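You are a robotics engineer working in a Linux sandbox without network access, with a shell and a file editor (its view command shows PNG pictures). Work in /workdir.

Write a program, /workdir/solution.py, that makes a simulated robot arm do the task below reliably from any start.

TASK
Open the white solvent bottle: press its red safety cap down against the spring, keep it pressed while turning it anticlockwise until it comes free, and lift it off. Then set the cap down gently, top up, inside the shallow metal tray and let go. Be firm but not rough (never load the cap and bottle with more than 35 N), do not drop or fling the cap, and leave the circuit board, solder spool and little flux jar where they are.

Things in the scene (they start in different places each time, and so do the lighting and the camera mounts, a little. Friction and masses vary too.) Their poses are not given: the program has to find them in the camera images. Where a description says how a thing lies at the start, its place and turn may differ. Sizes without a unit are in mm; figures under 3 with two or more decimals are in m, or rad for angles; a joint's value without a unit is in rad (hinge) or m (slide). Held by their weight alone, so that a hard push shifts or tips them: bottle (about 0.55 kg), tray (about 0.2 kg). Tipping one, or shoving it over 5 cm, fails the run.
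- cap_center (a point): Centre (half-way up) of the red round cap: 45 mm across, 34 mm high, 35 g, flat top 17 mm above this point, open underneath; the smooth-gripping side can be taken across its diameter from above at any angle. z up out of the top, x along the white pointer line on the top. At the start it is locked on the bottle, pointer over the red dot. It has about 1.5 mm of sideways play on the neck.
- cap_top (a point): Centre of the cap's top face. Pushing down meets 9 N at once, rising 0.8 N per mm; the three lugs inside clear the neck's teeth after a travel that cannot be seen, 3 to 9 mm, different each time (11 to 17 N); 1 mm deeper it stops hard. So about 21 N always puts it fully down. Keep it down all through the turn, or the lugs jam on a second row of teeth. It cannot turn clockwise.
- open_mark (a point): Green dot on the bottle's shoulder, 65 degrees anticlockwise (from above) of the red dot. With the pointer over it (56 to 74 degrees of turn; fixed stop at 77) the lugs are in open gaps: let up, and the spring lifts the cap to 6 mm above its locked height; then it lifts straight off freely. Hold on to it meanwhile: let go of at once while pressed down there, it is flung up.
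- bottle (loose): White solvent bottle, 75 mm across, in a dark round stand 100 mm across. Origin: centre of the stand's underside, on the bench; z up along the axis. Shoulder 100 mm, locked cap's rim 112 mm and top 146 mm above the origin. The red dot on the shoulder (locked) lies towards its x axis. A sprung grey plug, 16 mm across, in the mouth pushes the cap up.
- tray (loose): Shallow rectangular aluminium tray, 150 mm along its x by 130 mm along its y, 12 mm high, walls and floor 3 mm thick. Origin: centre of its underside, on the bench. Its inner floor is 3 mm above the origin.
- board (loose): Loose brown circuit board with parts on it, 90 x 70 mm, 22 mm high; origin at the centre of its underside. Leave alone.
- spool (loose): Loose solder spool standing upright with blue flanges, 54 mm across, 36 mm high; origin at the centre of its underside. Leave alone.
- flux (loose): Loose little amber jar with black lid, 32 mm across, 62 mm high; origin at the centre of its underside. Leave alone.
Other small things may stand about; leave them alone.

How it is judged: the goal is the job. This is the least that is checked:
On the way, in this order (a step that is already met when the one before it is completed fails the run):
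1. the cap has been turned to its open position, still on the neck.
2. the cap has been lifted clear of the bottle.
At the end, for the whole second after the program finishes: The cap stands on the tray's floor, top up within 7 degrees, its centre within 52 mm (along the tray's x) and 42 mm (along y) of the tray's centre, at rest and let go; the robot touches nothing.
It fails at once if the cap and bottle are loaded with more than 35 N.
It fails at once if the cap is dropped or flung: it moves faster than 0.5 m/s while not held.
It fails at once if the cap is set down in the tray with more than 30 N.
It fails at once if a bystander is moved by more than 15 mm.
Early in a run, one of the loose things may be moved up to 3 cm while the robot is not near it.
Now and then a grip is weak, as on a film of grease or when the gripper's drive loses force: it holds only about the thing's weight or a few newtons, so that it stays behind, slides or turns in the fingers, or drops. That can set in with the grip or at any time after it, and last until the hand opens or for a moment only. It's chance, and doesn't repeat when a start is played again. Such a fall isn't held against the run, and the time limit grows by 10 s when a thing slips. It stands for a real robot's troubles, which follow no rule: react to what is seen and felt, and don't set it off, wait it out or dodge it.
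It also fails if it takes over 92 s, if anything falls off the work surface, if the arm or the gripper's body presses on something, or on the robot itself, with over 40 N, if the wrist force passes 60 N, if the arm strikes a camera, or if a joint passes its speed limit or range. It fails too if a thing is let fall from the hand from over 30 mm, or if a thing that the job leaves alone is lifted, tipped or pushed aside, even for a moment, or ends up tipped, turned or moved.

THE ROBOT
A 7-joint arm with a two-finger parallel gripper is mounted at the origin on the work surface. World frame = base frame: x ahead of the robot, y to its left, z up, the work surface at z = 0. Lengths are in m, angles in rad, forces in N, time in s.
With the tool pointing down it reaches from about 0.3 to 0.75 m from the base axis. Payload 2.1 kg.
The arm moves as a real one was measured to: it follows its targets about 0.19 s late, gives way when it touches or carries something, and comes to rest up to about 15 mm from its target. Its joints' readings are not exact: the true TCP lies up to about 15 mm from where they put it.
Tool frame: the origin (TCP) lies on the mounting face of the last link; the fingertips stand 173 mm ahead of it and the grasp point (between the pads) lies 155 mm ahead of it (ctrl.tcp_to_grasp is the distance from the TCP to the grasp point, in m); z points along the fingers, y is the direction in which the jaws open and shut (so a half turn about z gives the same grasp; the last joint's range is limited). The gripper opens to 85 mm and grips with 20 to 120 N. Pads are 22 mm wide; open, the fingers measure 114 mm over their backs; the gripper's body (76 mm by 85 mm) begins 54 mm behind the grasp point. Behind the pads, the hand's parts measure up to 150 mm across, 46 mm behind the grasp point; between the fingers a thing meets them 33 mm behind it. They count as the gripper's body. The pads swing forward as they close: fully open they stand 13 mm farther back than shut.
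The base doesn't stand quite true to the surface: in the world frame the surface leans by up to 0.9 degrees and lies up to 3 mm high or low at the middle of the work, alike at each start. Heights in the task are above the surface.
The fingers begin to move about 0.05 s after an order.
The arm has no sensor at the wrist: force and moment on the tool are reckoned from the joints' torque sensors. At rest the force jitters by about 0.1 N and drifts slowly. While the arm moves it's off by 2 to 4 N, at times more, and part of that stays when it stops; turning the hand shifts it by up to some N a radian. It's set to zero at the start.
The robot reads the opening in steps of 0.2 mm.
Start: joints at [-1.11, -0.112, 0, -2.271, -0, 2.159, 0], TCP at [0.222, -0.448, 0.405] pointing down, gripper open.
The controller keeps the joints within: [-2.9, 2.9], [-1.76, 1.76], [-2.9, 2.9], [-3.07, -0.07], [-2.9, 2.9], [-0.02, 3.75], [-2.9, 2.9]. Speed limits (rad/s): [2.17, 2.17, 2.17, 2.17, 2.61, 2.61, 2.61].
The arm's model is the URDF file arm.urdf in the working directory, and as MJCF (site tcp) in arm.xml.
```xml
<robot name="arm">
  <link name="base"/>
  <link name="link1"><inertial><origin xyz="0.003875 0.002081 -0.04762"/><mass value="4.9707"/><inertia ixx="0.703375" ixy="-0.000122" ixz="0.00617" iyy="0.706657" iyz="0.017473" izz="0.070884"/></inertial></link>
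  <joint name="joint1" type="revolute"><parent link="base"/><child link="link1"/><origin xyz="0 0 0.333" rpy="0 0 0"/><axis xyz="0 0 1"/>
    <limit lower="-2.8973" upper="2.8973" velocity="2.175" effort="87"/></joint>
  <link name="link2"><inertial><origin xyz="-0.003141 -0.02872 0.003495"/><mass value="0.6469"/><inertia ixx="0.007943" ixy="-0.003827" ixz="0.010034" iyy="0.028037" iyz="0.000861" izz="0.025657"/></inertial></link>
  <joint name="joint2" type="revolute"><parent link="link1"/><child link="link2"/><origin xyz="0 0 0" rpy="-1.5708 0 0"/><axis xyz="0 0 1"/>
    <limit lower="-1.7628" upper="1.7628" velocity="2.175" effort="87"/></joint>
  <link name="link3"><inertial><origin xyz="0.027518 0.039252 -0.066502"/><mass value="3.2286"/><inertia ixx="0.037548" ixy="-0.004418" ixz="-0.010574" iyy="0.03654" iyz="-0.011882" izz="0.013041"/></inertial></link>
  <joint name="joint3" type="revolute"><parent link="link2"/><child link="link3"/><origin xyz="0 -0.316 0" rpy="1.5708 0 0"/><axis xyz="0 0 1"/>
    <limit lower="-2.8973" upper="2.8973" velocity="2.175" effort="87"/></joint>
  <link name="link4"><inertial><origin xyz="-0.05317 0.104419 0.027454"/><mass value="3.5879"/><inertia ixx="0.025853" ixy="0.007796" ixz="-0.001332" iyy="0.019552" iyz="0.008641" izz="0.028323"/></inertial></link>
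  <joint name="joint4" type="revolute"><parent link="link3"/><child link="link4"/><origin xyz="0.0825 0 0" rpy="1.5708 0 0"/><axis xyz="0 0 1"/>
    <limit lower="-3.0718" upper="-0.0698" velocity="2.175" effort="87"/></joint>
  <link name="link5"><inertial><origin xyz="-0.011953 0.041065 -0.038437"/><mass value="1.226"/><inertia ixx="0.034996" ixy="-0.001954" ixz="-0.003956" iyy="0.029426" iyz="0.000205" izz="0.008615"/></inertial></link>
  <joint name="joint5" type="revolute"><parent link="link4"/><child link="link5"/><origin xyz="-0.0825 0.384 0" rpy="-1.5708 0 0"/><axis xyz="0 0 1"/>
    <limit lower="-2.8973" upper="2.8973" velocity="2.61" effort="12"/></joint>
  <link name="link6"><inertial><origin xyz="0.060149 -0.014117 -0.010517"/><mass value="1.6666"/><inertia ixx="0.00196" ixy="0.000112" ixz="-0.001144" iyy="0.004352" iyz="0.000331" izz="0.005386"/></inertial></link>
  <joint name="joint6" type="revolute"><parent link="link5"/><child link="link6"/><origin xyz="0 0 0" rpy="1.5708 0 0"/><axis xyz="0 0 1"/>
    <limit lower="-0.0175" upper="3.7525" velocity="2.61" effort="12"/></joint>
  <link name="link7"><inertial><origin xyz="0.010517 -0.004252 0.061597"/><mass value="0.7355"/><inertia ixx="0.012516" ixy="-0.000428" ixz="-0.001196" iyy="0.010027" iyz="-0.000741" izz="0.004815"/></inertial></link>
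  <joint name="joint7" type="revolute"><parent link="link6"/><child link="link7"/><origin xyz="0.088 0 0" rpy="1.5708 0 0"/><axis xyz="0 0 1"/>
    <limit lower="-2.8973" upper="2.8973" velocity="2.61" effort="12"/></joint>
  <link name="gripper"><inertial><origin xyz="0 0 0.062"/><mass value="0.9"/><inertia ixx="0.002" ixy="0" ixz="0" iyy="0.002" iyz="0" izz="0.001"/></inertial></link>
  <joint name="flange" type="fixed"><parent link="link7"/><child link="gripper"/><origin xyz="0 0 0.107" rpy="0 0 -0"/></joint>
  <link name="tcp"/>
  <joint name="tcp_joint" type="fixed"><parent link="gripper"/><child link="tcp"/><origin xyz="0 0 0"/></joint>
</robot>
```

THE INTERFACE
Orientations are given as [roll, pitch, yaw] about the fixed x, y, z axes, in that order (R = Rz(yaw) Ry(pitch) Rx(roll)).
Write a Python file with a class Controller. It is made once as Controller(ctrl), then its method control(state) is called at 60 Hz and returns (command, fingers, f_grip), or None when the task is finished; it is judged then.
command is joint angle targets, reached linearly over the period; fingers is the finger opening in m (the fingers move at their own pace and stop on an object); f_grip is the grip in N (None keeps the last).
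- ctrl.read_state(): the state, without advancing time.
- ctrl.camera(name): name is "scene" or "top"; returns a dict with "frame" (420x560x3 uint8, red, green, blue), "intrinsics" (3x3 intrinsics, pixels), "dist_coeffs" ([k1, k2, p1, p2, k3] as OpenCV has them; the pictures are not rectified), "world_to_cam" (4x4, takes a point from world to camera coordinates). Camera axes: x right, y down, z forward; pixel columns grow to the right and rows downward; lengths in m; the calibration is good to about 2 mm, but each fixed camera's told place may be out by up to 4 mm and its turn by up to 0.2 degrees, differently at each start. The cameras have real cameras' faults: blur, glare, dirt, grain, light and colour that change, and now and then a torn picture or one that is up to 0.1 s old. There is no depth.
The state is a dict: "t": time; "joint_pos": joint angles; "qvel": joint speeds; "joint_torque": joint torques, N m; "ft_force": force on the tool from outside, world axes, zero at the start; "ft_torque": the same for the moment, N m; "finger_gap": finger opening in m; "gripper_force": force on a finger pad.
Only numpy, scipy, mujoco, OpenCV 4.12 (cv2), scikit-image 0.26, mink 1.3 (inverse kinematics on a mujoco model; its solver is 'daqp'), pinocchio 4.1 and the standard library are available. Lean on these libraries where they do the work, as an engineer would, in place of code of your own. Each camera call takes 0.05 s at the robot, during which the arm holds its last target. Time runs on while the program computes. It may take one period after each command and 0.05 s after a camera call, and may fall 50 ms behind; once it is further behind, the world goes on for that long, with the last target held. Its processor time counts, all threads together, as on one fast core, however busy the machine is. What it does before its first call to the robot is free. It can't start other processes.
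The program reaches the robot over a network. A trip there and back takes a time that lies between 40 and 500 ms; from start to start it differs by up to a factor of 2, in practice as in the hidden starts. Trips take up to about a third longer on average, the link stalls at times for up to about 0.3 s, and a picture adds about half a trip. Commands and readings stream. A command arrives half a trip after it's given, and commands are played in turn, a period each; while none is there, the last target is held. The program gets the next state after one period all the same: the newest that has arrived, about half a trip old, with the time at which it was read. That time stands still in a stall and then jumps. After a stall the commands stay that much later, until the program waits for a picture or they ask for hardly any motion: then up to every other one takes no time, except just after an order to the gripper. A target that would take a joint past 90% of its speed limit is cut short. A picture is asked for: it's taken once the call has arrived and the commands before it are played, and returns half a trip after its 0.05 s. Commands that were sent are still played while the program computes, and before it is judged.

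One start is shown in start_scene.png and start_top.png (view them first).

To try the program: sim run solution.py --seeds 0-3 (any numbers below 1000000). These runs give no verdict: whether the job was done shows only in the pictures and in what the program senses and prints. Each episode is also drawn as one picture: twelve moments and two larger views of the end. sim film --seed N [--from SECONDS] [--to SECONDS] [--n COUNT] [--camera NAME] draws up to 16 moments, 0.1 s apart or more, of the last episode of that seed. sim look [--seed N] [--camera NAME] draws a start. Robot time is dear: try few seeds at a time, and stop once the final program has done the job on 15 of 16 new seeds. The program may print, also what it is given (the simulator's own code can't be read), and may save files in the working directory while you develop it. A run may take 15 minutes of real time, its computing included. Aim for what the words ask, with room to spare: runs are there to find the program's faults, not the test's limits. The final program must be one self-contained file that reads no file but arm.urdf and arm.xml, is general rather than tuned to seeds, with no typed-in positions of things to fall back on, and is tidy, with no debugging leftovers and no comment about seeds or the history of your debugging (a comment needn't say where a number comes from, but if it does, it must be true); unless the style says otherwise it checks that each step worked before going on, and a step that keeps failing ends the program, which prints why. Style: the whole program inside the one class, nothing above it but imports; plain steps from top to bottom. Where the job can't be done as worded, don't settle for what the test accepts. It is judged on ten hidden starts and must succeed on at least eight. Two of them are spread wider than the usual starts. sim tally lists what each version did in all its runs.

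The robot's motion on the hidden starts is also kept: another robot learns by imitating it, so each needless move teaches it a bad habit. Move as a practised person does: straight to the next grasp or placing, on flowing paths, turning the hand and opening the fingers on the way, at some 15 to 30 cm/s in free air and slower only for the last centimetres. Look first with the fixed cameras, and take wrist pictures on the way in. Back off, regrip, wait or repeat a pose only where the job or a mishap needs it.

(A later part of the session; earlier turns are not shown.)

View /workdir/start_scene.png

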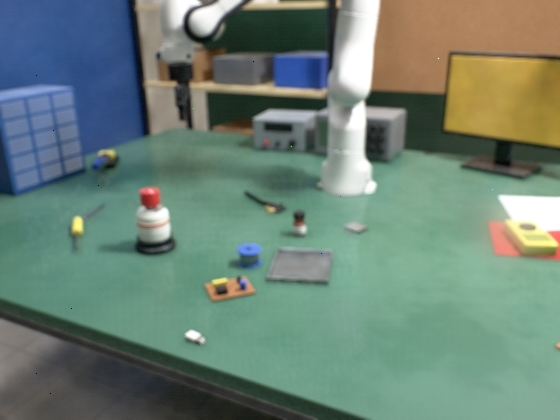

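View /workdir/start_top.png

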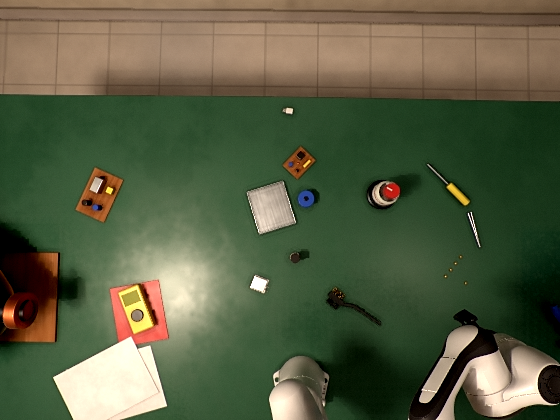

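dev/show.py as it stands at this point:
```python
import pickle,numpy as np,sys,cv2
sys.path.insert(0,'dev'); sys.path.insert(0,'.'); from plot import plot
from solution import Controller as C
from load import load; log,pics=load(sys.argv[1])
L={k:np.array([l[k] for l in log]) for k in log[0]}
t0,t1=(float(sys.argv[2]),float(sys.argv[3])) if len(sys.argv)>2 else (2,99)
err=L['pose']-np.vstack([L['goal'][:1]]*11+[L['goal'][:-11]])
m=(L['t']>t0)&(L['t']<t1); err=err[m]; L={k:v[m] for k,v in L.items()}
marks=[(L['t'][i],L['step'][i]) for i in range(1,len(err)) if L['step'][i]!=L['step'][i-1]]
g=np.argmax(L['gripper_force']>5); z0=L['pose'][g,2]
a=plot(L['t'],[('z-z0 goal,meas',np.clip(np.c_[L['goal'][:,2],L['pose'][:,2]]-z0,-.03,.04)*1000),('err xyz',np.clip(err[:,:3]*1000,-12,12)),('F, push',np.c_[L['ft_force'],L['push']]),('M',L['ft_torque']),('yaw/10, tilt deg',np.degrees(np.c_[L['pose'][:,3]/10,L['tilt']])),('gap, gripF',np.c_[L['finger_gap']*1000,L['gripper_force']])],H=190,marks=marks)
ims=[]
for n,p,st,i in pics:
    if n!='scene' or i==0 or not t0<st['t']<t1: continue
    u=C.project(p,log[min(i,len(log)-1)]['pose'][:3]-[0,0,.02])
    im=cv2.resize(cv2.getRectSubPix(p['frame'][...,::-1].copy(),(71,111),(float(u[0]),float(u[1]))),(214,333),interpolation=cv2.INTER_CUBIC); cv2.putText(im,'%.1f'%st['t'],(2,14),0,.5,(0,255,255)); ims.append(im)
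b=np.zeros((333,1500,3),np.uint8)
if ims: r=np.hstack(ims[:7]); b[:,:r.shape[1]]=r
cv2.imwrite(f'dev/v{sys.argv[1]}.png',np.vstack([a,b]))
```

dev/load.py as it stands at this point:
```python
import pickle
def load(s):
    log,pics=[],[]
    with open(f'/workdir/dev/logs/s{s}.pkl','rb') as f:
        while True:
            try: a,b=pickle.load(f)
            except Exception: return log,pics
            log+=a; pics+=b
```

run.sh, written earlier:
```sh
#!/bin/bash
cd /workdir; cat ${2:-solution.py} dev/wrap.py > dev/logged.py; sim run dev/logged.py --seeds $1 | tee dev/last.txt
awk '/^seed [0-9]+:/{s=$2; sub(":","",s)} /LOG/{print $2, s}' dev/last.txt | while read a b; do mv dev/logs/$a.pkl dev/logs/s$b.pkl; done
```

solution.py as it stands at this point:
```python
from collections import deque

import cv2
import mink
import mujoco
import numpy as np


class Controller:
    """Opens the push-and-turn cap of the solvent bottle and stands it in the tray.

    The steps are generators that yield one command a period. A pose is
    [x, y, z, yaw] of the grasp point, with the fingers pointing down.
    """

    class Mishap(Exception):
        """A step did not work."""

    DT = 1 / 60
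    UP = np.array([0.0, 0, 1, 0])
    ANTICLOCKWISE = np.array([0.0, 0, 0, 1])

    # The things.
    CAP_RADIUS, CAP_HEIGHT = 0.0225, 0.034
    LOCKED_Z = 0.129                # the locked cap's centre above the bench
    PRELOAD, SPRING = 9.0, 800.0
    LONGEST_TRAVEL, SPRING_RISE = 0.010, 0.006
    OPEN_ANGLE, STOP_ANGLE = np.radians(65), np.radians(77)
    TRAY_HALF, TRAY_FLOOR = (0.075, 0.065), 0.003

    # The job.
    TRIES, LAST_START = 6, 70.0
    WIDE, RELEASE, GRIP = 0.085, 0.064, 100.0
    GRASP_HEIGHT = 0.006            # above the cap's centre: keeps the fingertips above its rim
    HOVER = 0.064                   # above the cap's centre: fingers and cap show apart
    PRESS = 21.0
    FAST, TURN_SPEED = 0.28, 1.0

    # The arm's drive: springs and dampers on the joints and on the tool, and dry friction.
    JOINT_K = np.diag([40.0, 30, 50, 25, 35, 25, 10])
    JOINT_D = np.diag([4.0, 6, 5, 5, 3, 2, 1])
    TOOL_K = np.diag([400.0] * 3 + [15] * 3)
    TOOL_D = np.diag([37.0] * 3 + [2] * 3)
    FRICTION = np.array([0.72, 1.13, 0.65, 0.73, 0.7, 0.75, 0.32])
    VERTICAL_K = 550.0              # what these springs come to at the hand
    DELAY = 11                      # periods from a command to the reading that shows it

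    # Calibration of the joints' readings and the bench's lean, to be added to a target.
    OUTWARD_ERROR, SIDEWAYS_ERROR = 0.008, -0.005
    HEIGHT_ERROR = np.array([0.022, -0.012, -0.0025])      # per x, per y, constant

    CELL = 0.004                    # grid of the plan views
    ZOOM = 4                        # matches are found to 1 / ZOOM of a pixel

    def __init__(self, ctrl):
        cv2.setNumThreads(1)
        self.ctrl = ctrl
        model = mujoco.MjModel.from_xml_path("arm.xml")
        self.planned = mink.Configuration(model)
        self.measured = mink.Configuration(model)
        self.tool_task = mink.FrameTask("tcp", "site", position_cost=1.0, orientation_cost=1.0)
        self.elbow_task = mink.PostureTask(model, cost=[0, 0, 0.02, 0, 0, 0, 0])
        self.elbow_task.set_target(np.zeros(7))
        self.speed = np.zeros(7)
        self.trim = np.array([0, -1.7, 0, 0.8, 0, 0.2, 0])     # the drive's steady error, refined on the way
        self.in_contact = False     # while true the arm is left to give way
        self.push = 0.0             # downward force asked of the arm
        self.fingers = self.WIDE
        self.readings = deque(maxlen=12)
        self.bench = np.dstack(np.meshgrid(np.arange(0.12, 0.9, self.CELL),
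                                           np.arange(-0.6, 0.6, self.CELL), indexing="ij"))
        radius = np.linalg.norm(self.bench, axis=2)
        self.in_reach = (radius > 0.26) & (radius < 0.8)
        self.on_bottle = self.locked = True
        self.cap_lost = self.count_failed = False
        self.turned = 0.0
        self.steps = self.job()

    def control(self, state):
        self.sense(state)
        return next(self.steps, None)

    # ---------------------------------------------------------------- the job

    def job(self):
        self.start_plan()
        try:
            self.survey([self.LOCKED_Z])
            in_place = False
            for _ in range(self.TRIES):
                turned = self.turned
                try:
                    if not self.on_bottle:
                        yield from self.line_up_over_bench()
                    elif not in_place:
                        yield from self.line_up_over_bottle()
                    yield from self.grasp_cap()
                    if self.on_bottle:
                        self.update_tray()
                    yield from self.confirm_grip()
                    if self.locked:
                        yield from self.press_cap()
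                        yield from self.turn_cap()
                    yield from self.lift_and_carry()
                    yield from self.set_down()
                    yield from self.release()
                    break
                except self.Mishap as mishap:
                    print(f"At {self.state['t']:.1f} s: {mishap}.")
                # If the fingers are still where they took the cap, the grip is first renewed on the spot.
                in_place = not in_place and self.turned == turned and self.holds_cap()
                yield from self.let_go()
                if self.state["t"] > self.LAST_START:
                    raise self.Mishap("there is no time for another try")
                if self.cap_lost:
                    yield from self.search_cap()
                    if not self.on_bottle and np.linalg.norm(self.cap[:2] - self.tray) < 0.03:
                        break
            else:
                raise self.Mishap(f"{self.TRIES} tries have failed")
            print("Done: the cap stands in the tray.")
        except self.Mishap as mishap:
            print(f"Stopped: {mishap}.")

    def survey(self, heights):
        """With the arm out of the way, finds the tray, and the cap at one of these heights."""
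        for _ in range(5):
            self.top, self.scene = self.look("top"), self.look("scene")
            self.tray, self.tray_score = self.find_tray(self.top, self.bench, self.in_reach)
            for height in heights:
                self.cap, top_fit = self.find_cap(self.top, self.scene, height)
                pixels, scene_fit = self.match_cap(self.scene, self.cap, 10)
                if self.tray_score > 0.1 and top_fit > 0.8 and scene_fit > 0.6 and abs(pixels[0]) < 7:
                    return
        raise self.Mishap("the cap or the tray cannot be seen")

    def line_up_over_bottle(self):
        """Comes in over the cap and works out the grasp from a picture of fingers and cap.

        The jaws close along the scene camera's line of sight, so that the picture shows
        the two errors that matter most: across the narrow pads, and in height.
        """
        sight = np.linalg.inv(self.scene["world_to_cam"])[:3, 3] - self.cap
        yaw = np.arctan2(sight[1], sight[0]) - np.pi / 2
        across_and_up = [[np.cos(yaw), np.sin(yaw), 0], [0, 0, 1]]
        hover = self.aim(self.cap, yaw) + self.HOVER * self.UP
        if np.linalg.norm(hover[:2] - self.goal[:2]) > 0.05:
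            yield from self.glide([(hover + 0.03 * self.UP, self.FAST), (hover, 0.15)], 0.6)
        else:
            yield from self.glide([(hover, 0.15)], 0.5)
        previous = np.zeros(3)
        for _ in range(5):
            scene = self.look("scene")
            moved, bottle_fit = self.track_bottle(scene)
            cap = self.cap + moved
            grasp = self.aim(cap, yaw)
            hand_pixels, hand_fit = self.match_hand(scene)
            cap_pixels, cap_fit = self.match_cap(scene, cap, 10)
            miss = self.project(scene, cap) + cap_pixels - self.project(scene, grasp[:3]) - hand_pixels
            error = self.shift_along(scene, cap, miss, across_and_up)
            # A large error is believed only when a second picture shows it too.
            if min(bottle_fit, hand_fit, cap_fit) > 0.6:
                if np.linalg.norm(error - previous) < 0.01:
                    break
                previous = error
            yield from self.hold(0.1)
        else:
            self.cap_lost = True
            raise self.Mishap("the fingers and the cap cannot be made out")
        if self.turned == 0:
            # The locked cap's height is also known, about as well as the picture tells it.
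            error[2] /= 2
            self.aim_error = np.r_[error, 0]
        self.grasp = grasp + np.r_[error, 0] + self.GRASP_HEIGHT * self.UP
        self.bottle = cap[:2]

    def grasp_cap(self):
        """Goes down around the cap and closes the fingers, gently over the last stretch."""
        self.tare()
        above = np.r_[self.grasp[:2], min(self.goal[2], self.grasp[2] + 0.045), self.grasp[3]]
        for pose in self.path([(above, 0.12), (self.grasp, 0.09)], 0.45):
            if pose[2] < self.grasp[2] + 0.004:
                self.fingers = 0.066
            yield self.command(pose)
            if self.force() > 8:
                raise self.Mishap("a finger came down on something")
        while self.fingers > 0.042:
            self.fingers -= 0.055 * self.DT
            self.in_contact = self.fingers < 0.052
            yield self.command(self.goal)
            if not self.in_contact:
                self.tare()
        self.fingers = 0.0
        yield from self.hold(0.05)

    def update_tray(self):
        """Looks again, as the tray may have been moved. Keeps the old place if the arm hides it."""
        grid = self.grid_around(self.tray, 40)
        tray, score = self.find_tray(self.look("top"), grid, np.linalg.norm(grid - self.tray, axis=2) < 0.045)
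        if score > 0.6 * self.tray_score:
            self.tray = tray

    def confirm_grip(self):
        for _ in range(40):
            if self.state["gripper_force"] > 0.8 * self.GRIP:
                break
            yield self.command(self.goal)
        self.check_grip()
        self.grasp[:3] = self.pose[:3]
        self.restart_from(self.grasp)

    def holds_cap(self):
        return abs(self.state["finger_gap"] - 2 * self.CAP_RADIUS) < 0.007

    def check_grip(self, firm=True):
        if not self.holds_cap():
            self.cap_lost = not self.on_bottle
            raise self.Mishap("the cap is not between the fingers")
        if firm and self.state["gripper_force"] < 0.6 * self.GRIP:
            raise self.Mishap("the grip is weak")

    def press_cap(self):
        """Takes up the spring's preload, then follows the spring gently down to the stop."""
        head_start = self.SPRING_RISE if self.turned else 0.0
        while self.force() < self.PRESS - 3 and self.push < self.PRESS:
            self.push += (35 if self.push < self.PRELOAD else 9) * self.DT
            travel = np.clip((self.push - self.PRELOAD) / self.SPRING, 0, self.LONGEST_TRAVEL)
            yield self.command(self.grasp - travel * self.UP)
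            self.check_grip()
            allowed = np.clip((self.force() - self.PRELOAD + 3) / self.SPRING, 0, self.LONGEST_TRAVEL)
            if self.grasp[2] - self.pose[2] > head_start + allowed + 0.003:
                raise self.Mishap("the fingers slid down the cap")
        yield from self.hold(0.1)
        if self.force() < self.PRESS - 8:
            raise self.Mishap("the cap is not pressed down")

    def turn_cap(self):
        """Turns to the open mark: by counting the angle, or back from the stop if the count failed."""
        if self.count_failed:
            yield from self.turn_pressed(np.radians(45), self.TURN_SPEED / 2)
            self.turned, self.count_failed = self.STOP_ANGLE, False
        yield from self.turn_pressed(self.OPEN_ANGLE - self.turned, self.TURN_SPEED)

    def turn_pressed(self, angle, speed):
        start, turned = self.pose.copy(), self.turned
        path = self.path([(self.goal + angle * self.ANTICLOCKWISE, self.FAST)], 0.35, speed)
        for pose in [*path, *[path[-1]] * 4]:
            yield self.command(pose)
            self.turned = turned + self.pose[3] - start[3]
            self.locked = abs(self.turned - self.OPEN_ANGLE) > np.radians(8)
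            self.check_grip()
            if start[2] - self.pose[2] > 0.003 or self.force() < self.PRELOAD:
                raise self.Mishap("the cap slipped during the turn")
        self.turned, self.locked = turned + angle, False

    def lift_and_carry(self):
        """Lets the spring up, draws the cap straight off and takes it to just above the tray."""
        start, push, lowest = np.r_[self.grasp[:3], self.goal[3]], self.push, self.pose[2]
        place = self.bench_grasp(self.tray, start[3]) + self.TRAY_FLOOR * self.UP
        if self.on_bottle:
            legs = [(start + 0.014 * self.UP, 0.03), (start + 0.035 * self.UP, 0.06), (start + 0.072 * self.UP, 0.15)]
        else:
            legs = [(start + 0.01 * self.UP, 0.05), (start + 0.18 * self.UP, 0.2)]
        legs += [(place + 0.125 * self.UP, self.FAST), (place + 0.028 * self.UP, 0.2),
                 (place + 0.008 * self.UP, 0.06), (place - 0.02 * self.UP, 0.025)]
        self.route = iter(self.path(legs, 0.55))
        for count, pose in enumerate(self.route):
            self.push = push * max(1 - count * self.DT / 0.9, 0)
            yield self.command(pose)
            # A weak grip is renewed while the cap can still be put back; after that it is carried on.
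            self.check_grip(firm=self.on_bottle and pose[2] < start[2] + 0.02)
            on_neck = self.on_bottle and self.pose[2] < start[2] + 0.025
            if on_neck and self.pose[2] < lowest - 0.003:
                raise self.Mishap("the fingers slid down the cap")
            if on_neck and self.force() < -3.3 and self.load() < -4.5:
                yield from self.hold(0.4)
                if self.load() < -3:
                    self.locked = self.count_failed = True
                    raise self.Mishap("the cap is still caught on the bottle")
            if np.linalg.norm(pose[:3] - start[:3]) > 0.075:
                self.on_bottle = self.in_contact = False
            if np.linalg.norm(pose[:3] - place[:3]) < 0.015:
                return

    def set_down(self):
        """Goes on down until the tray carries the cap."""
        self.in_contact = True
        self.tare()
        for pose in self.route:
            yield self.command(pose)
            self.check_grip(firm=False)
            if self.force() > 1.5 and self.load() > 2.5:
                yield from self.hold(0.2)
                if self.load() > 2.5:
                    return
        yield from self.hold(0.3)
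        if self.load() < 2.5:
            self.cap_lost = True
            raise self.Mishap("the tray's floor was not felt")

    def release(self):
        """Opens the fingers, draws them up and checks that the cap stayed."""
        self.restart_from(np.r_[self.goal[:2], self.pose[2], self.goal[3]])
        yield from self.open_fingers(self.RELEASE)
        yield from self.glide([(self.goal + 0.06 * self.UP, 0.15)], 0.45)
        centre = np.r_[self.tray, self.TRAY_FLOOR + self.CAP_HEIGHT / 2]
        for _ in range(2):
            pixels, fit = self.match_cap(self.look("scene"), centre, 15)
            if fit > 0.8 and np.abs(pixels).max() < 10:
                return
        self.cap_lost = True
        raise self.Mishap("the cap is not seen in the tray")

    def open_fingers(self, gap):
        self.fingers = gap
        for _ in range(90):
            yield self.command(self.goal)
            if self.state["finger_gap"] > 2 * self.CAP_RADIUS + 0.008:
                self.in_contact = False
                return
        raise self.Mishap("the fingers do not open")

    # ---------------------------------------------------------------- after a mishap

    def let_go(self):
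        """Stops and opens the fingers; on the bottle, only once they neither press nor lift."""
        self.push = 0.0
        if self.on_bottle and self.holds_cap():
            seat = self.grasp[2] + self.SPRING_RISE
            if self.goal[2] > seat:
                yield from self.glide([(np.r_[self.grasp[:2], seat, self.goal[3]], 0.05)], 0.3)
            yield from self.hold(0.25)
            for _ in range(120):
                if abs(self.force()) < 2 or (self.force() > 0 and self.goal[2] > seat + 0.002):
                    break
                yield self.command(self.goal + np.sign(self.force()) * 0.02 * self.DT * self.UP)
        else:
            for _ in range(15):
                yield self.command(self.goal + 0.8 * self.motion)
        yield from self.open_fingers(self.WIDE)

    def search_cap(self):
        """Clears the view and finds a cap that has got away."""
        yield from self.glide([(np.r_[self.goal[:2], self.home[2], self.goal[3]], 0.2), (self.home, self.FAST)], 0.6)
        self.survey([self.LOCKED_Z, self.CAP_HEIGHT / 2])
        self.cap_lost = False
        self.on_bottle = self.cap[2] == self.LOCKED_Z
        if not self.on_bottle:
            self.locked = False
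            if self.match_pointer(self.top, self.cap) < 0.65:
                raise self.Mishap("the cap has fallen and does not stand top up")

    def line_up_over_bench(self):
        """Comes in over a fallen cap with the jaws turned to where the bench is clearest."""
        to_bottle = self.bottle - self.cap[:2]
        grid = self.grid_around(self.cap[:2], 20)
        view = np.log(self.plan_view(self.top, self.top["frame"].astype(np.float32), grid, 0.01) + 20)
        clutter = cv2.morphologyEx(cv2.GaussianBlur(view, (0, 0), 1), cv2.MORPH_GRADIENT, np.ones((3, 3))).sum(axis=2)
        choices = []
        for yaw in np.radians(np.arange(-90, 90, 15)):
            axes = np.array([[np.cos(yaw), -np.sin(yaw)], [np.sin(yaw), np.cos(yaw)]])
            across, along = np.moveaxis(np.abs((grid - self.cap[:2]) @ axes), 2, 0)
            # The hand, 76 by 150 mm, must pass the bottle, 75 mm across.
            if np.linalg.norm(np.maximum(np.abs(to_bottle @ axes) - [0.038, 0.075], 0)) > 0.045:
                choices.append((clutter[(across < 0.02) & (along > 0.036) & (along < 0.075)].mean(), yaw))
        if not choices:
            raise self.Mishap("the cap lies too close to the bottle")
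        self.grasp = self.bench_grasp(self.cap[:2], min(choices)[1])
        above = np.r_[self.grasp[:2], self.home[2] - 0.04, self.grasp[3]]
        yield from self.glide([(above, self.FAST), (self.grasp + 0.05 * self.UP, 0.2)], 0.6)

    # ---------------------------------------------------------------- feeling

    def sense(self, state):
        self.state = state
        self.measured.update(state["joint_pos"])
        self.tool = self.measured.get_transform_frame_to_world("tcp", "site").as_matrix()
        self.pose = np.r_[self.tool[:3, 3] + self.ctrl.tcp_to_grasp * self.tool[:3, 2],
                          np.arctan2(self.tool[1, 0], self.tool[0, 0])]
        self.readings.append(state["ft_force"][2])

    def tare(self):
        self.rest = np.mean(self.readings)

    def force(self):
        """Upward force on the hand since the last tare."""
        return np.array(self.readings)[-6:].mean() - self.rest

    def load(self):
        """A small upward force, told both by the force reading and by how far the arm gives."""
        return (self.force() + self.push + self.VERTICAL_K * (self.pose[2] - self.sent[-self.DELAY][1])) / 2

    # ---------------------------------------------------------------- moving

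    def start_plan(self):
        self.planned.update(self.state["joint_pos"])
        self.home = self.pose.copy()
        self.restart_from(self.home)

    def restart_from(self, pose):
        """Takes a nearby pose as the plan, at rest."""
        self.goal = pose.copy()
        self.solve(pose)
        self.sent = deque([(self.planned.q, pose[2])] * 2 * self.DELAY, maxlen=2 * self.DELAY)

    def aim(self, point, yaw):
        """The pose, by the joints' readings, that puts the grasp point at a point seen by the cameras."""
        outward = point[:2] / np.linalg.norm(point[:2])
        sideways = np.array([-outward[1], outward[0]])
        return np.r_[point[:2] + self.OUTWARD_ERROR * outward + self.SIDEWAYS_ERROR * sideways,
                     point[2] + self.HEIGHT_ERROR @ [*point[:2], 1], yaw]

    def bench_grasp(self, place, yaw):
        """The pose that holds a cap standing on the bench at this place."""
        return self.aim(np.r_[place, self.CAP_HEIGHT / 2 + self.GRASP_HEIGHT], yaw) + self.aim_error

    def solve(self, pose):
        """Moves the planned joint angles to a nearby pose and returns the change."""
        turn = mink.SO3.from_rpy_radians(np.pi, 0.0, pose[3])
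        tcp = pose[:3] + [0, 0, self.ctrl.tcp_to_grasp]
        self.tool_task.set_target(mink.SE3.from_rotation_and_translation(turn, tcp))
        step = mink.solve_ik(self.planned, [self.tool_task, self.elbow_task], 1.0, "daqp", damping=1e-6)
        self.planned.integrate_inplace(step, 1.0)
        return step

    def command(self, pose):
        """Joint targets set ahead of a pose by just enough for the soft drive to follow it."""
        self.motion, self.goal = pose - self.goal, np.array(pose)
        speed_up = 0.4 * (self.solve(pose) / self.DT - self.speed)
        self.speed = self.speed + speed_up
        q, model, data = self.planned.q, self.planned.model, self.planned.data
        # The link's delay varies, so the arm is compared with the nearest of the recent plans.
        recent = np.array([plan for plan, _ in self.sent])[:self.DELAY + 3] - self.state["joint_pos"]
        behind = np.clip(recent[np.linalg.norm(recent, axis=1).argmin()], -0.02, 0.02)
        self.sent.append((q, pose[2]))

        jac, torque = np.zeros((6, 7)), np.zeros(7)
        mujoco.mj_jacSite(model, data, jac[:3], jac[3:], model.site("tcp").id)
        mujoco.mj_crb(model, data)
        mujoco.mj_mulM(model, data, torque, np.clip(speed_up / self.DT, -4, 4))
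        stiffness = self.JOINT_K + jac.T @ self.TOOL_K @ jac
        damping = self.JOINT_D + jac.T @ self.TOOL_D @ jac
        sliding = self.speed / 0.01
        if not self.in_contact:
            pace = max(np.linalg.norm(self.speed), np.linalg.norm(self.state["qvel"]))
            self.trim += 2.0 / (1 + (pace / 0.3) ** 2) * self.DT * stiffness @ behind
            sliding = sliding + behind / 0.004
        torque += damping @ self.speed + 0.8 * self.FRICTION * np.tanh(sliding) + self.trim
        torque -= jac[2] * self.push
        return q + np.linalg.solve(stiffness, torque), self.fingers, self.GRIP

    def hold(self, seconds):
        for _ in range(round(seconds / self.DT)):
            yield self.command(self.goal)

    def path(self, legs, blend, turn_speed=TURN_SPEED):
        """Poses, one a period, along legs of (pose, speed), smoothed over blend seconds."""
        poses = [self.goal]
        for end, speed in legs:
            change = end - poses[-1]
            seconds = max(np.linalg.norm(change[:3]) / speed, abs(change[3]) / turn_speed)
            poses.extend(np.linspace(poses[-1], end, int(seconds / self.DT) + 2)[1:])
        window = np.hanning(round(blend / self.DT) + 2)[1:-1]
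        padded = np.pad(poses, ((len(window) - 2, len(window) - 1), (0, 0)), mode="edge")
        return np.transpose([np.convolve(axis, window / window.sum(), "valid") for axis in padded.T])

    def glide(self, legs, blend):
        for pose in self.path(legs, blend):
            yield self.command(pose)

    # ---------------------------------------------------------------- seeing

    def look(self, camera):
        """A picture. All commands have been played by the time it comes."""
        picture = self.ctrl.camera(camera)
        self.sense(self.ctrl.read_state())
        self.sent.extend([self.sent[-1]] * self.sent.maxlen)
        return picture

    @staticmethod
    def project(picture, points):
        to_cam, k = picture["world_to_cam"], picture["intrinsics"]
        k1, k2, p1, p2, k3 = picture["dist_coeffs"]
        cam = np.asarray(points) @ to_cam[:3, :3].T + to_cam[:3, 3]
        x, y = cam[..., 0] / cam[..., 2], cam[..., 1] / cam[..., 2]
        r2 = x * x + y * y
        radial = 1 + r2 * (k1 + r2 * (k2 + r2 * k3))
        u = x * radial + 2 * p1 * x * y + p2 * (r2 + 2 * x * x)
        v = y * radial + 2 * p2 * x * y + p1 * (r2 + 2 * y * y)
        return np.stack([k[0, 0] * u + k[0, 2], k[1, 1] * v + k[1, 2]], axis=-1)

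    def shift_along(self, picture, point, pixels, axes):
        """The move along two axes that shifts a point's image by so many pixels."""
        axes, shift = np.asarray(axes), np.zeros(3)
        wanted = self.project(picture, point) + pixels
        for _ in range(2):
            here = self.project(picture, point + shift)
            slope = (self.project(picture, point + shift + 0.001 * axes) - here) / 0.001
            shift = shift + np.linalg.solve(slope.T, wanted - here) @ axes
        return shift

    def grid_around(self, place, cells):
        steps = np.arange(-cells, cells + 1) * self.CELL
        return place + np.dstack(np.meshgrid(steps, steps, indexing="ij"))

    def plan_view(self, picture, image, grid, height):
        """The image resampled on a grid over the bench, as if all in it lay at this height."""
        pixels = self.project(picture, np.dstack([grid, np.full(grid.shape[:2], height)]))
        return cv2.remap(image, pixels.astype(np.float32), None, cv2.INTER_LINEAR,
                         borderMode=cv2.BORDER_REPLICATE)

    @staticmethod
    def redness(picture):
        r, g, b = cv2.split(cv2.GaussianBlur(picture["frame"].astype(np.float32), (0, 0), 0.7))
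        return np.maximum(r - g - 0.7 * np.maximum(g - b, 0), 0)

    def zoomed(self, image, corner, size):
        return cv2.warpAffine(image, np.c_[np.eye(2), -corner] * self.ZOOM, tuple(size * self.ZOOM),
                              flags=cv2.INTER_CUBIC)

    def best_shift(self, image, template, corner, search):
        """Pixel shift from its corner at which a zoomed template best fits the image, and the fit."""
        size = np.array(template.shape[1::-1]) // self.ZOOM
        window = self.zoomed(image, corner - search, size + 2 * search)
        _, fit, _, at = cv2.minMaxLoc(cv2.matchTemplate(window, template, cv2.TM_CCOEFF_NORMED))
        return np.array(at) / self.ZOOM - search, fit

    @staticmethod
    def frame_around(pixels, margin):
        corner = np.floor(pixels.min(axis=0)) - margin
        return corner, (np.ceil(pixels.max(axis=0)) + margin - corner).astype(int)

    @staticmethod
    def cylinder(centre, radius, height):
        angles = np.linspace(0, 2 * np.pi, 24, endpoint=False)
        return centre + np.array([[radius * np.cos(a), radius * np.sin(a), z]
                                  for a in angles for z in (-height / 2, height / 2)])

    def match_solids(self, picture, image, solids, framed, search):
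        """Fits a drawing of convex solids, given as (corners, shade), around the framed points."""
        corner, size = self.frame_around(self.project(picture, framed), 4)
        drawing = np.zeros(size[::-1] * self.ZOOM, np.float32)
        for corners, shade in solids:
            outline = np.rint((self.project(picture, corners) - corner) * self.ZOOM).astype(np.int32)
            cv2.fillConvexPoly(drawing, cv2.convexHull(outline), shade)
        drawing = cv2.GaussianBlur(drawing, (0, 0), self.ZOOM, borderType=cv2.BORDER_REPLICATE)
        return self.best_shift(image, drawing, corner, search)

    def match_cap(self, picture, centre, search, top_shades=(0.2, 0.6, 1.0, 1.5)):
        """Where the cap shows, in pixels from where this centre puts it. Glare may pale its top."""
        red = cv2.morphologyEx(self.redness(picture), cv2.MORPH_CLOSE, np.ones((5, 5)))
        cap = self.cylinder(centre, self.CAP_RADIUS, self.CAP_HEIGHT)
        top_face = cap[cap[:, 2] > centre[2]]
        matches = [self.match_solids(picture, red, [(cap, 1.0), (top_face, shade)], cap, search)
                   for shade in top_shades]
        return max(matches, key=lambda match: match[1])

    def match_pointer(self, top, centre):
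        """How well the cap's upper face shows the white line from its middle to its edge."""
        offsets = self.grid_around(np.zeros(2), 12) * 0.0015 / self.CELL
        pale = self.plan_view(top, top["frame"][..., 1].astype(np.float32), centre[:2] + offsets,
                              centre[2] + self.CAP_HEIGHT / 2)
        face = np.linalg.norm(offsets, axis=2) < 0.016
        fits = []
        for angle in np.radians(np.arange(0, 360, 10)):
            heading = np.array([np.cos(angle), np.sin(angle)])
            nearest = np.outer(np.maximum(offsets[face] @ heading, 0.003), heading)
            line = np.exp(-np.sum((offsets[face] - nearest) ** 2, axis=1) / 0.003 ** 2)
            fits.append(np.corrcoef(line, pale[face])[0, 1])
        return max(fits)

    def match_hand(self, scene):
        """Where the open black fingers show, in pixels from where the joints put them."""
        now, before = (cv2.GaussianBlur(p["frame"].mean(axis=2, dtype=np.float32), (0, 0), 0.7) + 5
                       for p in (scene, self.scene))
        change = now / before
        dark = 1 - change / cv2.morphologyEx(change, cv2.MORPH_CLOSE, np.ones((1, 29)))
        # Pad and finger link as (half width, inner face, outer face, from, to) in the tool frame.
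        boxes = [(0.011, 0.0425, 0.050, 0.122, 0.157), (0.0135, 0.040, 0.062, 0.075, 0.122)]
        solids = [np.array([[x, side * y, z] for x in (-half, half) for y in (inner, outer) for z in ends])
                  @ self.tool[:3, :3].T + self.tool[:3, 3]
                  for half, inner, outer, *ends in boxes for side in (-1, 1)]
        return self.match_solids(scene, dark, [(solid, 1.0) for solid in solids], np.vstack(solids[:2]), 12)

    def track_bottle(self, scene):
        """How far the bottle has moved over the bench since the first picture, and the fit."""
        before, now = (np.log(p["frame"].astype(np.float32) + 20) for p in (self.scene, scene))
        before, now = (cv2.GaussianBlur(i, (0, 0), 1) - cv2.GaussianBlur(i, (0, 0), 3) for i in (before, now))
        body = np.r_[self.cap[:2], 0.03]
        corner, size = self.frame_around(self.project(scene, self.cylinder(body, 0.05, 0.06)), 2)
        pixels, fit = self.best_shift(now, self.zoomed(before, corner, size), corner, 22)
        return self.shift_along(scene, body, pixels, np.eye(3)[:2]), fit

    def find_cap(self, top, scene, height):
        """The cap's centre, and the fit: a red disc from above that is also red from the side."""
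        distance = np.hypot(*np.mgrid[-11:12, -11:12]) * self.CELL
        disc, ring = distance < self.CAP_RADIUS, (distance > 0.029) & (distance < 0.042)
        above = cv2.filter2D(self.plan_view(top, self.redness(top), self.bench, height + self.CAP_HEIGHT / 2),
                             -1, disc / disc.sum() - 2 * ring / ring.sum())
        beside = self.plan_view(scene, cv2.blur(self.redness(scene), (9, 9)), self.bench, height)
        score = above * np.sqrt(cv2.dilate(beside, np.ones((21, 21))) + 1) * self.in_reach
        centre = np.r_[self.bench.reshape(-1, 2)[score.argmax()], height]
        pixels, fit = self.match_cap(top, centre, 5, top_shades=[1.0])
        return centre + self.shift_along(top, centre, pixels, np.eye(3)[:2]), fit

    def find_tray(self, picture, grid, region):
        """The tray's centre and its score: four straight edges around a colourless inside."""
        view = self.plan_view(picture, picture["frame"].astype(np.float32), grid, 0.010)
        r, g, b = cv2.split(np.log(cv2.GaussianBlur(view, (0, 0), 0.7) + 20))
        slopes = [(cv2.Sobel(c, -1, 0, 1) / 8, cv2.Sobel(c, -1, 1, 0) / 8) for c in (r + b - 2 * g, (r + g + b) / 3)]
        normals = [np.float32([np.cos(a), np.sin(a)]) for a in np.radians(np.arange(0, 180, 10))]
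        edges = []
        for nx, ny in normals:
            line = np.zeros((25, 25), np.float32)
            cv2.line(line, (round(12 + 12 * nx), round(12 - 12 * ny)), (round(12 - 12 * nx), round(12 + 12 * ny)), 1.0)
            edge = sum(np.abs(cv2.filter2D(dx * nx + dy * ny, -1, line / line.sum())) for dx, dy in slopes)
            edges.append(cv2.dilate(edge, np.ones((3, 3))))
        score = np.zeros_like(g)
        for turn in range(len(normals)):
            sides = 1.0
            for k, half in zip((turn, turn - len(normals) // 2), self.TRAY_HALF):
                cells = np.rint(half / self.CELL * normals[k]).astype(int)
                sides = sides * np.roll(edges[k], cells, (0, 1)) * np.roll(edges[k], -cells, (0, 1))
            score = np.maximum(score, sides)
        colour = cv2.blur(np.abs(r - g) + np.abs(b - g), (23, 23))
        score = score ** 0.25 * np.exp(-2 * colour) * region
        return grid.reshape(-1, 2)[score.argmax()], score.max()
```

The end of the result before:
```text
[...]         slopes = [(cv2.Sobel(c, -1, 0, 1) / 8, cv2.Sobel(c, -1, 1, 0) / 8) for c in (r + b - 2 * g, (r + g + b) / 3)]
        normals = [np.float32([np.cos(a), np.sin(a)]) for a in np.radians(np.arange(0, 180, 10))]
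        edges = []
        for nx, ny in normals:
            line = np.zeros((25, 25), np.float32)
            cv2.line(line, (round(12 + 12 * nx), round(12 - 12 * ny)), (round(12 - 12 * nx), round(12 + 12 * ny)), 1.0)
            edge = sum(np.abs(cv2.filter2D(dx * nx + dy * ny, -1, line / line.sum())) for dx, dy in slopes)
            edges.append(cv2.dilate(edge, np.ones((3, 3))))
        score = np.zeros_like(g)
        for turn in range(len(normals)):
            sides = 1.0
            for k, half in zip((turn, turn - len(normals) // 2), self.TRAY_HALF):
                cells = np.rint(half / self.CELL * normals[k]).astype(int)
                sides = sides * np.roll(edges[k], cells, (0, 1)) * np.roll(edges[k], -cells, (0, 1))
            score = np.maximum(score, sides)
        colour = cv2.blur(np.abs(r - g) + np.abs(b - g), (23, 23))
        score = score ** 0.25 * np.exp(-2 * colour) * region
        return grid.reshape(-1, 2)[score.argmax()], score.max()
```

```bash
cd /workdir; sed -i 's/if fit > 0.8 and np.abs(pixels)/if fit > 0.65 and np.abs(pixels)/' solution.py
sed -i 's/0.0449/0.0462/' dev/fault.py; (cat solution.py dev/fault.py; echo "STEP,COUNT='turn_cap',30") > dev/probe.py; dev/run.sh 18 dev/probe.py; python dev/show.py 18 4 14
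cat > dev/t11.py <<'E'
import sys,numpy as np,cv2
sys.path.insert(0,'.');sys.path.insert(0,'dev'); from solution import Controller; from load import load
np.set_printoptions(precision=2,suppress=True,linewidth=170)
class C: tcp_to_grasp=.1547
log,pics=load(14); lim=np.array([2.17]*4+[2.61]*3)
for b,t in(((.75,.1),(.4,-.3)),((.7,.33),(.7,-.3)),((.72,-.28),(.3,.1)),((.3,.05),(.3,-.3)),((.28,.35),(.75,-.1))):
    v=Controller(C()); v.sense(log[0]); v.start_plan(); v.in_contact=True; Q=[];Cm=[]
    yaw=np.arctan2(.56-b[1],1.5-b[0])-np.pi/2; h=v.aim(np.r_[b,.129],yaw); p=v.aim(np.r_[t,.026],yaw+1.13); U=v.UP; g=h+[0,0,0,1.13]
    for legs,bl in (([(h+.094*U,.28),(h+.064*U,.15)],.6),([(h,.09)],.45),([(g,1)],.35),([(g+.078*U,.1),(p+.125*U,.28),(p,.2)],.55)):
        for c in v.glide(legs,bl): Q.append(v.planned.q); Cm.append(c[0])
    print(b,t,'plan',(abs(np.diff(Q,axis=0)).max(0)*60/lim),'cmd',(abs(np.diff(Cm,axis=0)).max(0)*60/lim).max().round(2),'q4',np.array(Cm)[:,3].min().round(2),np.array(Cm)[:,3].max().round(2))
# tracker with the bottle's picture shifted as by a 3 cm move
v.scene=pics[1][1]; v.cap=v.find_cap(pics[0][1],pics[1][1],.129)[0]; p=pics[2][1]; body=np.r_[v.cap[:2],.03]
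for d in((.03,0,0),(0,-.03,0),(-.02,.02,0)):
    px=v.project(p,body+d)-v.project(p,body); print(d,v.track_bottle(dict(p,frame=cv2.warpAffine(p['frame'],np.c_[np.eye(2),px],(560,420))))[0]*1000)
E
python dev/t11.py
```

View /workdir/dev/v18.png

```text
seed 18: ran (19.84 s, 0.12 s of it while the program computed)
  peaks (forces smoothed over 0.04 s; joint_speed as a share of its limit): {'wrist_N': 23.78, 'joint_speed': 0.41}
  printed:
    LOG 18786691
    At 6.9 s: the grip is weak.
    Done: the cap stands in the tray.
seed 18 drawn, picture: /workdir/pics/film_29_18.png
1 run
(0.75, 0.1) (0.4, -0.3) plan [0.27 0.38 0.   0.61 0.   0.21 0.38] cmd 0.94 q4 -2.39 -0.92
(0.7, 0.33) (0.7, -0.3) plan [0.3  0.46 0.   0.75 0.   0.24 0.38] cmd 1.33 q4 -2.54 -0.68
(0.72, -0.28) (0.3, 0.1) plan [0.28 0.48 0.   0.83 0.   0.32 0.38] cmd 1.47 q4 -2.95 -0.68
(0.3, 0.05) (0.3, -0.3) plan [0.43 0.29 0.   0.3  0.   0.22 0.38] cmd 0.76 q4 -2.99 -2.28
(0.28, 0.35) (0.75, -0.1) plan [0.5  0.37 0.   0.59 0.   0.18 0.45] cmd 0.85 q4 -2.98 -1.03
(0.03, 0, 0) [29.52 -0.03  0.  ]
(0, -0.03, 0) [ -0.84 -30.42   0.  ]
(-0.02, 0.02, 0) [-20.02  19.9    0.  ]
```

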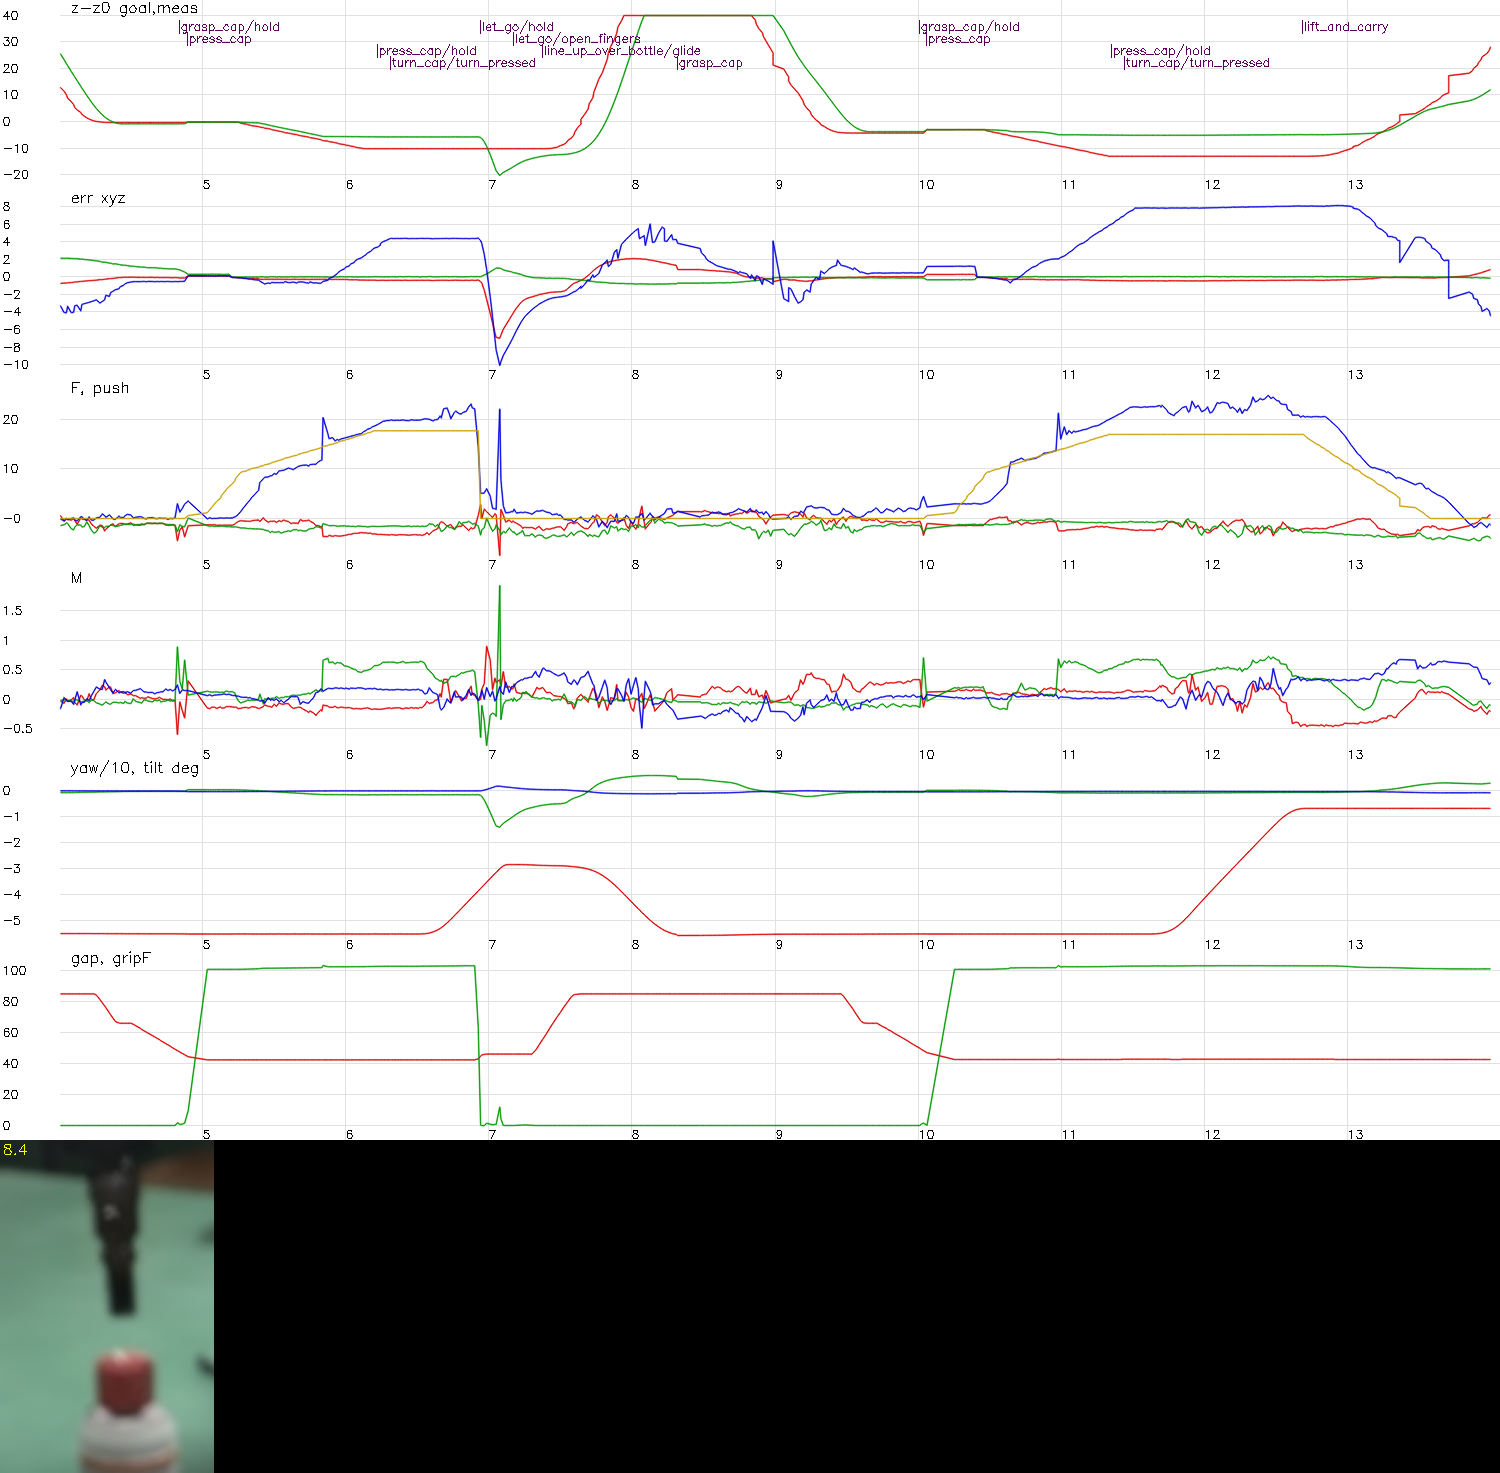

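```bash
cd /workdir; python - <<'E'
s=open('solution.py').read()
def rep(a,b):
    global s
    assert a in s,a
    s=s.replace(a,b)
rep('''            change = end - poses[-1]
''','''            change = end - poses[-1]
            if max(np.linalg.norm(end[:2]), np.linalg.norm(poses[-1][:2])) > self.FAR:
                speed = min(speed, self.FAR_SPEED)
''')
rep("    FAST, TURN_SPEED = 0.28, 1.0\n","    FAST, TURN_SPEED = 0.28, 1.0\n    FAR, FAR_SPEED = 0.72, 0.18     # beyond this reach the elbow would have to swing too fast\n")
rep('''        self.on_bottle = self.locked = True
        self.cap_lost = self.count_failed = False
        self.turned = 0.0
''','''        self.on_bottle = True       # the cap has not left the bottle
        self.locked = True          # the cap needs pressing and turning
        self.turned = 0.0           # how far it has been turned, counted from the hand's turn
        self.count_failed = False   # it stayed caught although the count said open
        self.cap_lost = False       # it is neither in the hand nor where it was last seen
''')
rep('''    def confirm_grip(self):
''','''    def confirm_grip(self):
        """Waits for the grip to build up and takes the hand's place as the cap's."""
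''')
rep('''            legs = [(start + 0.014 * self.UP, 0.03), (start + 0.035 * self.UP, 0.06), (start + 0.072 * self.UP, 0.15)]
''','''            legs = [(start + 0.014 * self.UP, 0.03), (start + 0.035 * self.UP, 0.06),
                    (start + 0.072 * self.UP, 0.15)]
''')
rep('''            if on_neck and self.force() < -3.3''','''            # If the bottle's weight seems to hang on the hand, that is confirmed at rest.
            if on_neck and self.force() < -3.3''')
rep("pitch","pitch") if False else None
open('solution.py','w').write(s)
E
sed -n '/def release/,/- feeling/p' solution.py; awk 'length>120' solution.py; sim run solution.py --seeds 1000-1007
```

```text
    def release(self):
        """Opens the fingers, draws them up and checks that the cap stayed."""
        self.restart_from(np.r_[self.goal[:2], self.pose[2], self.goal[3]])
        yield from self.open_fingers(self.RELEASE)
        yield from self.glide([(self.goal + 0.06 * self.UP, 0.15)], 0.45)
        centre = np.r_[self.tray, self.TRAY_FLOOR + self.CAP_HEIGHT / 2]
        for _ in range(2):
            pixels, fit = self.match_cap(self.look("scene"), centre, 15)
            if fit > 0.65 and np.abs(pixels).max() < 10:
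                return
        self.cap_lost = True
        raise self.Mishap("the cap is not seen in the tray")

    def open_fingers(self, gap):
        self.fingers = gap
        for _ in range(90):
            yield self.command(self.goal)
            if self.state["finger_gap"] > 2 * self.CAP_RADIUS + 0.008:
                self.in_contact = False
                return
        raise self.Mishap("the fingers do not open")

    # ---------------------------------------------------------------- after a mishap

    def let_go(self):
        """Stops and opens the fingers; on the bottle, only once they neither press nor lift."""
        self.push = 0.0
        if self.on_bottle and self.holds_cap():
            seat = self.grasp[2] + self.SPRING_RISE
            if self.goal[2] > seat:
                yield from self.glide([(np.r_[self.grasp[:2], seat, self.goal[3]], 0.05)], 0.3)
            yield from self.hold(0.25)
            for _ in range(120):
                if abs(self.force()) < 2 or (self.force() > 0 and self.goal[2] > seat + 0.002):
                    break
                yield self.command(self.goal + np.sign(self.force()) * 0.02 * self.DT * self.UP)
        else:
            for _ in range(15):
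                yield self.command(self.goal + 0.8 * self.motion)
        yield from self.open_fingers(self.WIDE)

    def search_cap(self):
        """Clears the view and finds a cap that has got away."""
        yield from self.glide([(np.r_[self.goal[:2], self.home[2], self.goal[3]], 0.2), (self.home, self.FAST)], 0.6)
        self.survey([self.LOCKED_Z, self.CAP_HEIGHT / 2])
        self.cap_lost = False
        self.on_bottle = self.cap[2] == self.LOCKED_Z
        if not self.on_bottle:
            self.locked = False
            if self.match_pointer(self.top, self.cap) < 0.65:
                raise self.Mishap("the cap has fallen and does not stand top up")

    def line_up_over_bench(self):
        """Comes in over a fallen cap with the jaws turned to where the bench is clearest."""
        to_bottle = self.bottle - self.cap[:2]
        grid = self.grid_around(self.cap[:2], 20)
        view = np.log(self.plan_view(self.top, self.top["frame"].astype(np.float32), grid, 0.01) + 20)
        clutter = cv2.morphologyEx(cv2.GaussianBlur(view, (0, 0), 1), cv2.MORPH_GRADIENT, np.ones((3, 3))).sum(axis=2)
        choices = []
        for yaw in np.radians(np.arange(-90, 90, 15)):
            axes = np.array([[np.cos(yaw), -np.sin(yaw)], [np.sin(yaw), np.cos(yaw)]])
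            across, along = np.moveaxis(np.abs((grid - self.cap[:2]) @ axes), 2, 0)
            # The hand, 76 by 150 mm, must pass the bottle, 75 mm across.
            if np.linalg.norm(np.maximum(np.abs(to_bottle @ axes) - [0.038, 0.075], 0)) > 0.045:
                choices.append((clutter[(across < 0.02) & (along > 0.036) & (along < 0.075)].mean(), yaw))
        if not choices:
            raise self.Mishap("the cap lies too close to the bottle")
        self.grasp = self.bench_grasp(self.cap[:2], min(choices)[1])
        above = np.r_[self.grasp[:2], self.home[2] - 0.04, self.grasp[3]]
        yield from self.glide([(above, self.FAST), (self.grasp + 0.05 * self.UP, 0.2)], 0.6)

    # ---------------------------------------------------------------- feeling
seed 1000: ran (14.97 s, 0.12 s of it while the program computed)
  peaks (forces smoothed over 0.04 s; joint_speed as a share of its limit): {'wrist_N': 21.39, 'joint_speed': 0.4}
  printed:
    Done: the cap stands in the tray.
seed 1001: ran (3.13 s, 0.57 s of it while the program computed)
  peaks (forces smoothed over 0.04 s; joint_speed as a share of its limit): {'wrist_N': 0.08, 'joint_speed': 0.0}
  printed:
    Stopped: the cap or the tray cannot be seen.
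seed 1002: ran (15.37 s, 0.12 s of it while the program computed)
  peaks (forces smoothed over 0.04 s; joint_speed as a share of its limit): {'wrist_N': 22.13, 'joint_speed': 0.38}
  printed:
    Done: the cap stands in the tray.
seed 1003: ran (15.82 s, 0.12 s of it while the program computed)
  peaks (forces smoothed over 0.04 s; joint_speed as a share of its limit): {'wrist_N': 21.86, 'joint_speed': 0.4}
  printed:
    Done: the cap stands in the tray.
seed 1004: ran (16.55 s, 0.11 s of it while the program computed)
  peaks (forces smoothed over 0.04 s; joint_speed as a share of its limit): {'wrist_N': 20.28, 'joint_speed': 0.39}
  printed:
    Done: the cap stands in the tray.
seed 1005: ran (16.22 s, 0.24 s of it while the program computed)
  peaks (forces smoothed over 0.04 s; joint_speed as a share of its limit): {'wrist_N': 20.22, 'joint_speed': 0.4}
  printed:
    Done: the cap stands in the tray.
seed 1006: ran (15.66 s, 0.14 s of it while the program computed)
  peaks (forces smoothed over 0.04 s; joint_speed as a share of its limit): {'wrist_N': 21.96, 'joint_speed': 0.4}
  printed:
    Done: the cap stands in the tray.
seed 1007: ran (15.57 s, 0.17 s of it while the program computed)
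  peaks (forces smoothed over 0.04 s; joint_speed as a share of its limit): {'wrist_N': 21.23, 'joint_speed': 0.4}
  printed:
    Done: the cap stands in the tray.
seed 1000 drawn, picture: /workdir/pics/film_37_1000.png
seed 1002 drawn, picture: /workdir/pics/film_37_1002.png
seed 1003 drawn, picture: /workdir/pics/film_37_1003.png
seed 1004 drawn, picture: /workdir/pics/film_37_1004.png
seed 1005 drawn, picture: /workdir/pics/film_37_1005.png
seed 1006 drawn, picture: /workdir/pics/film_37_1006.png
seed 1007 drawn, picture: /workdir/pics/film_37_1007.png
8 run
```

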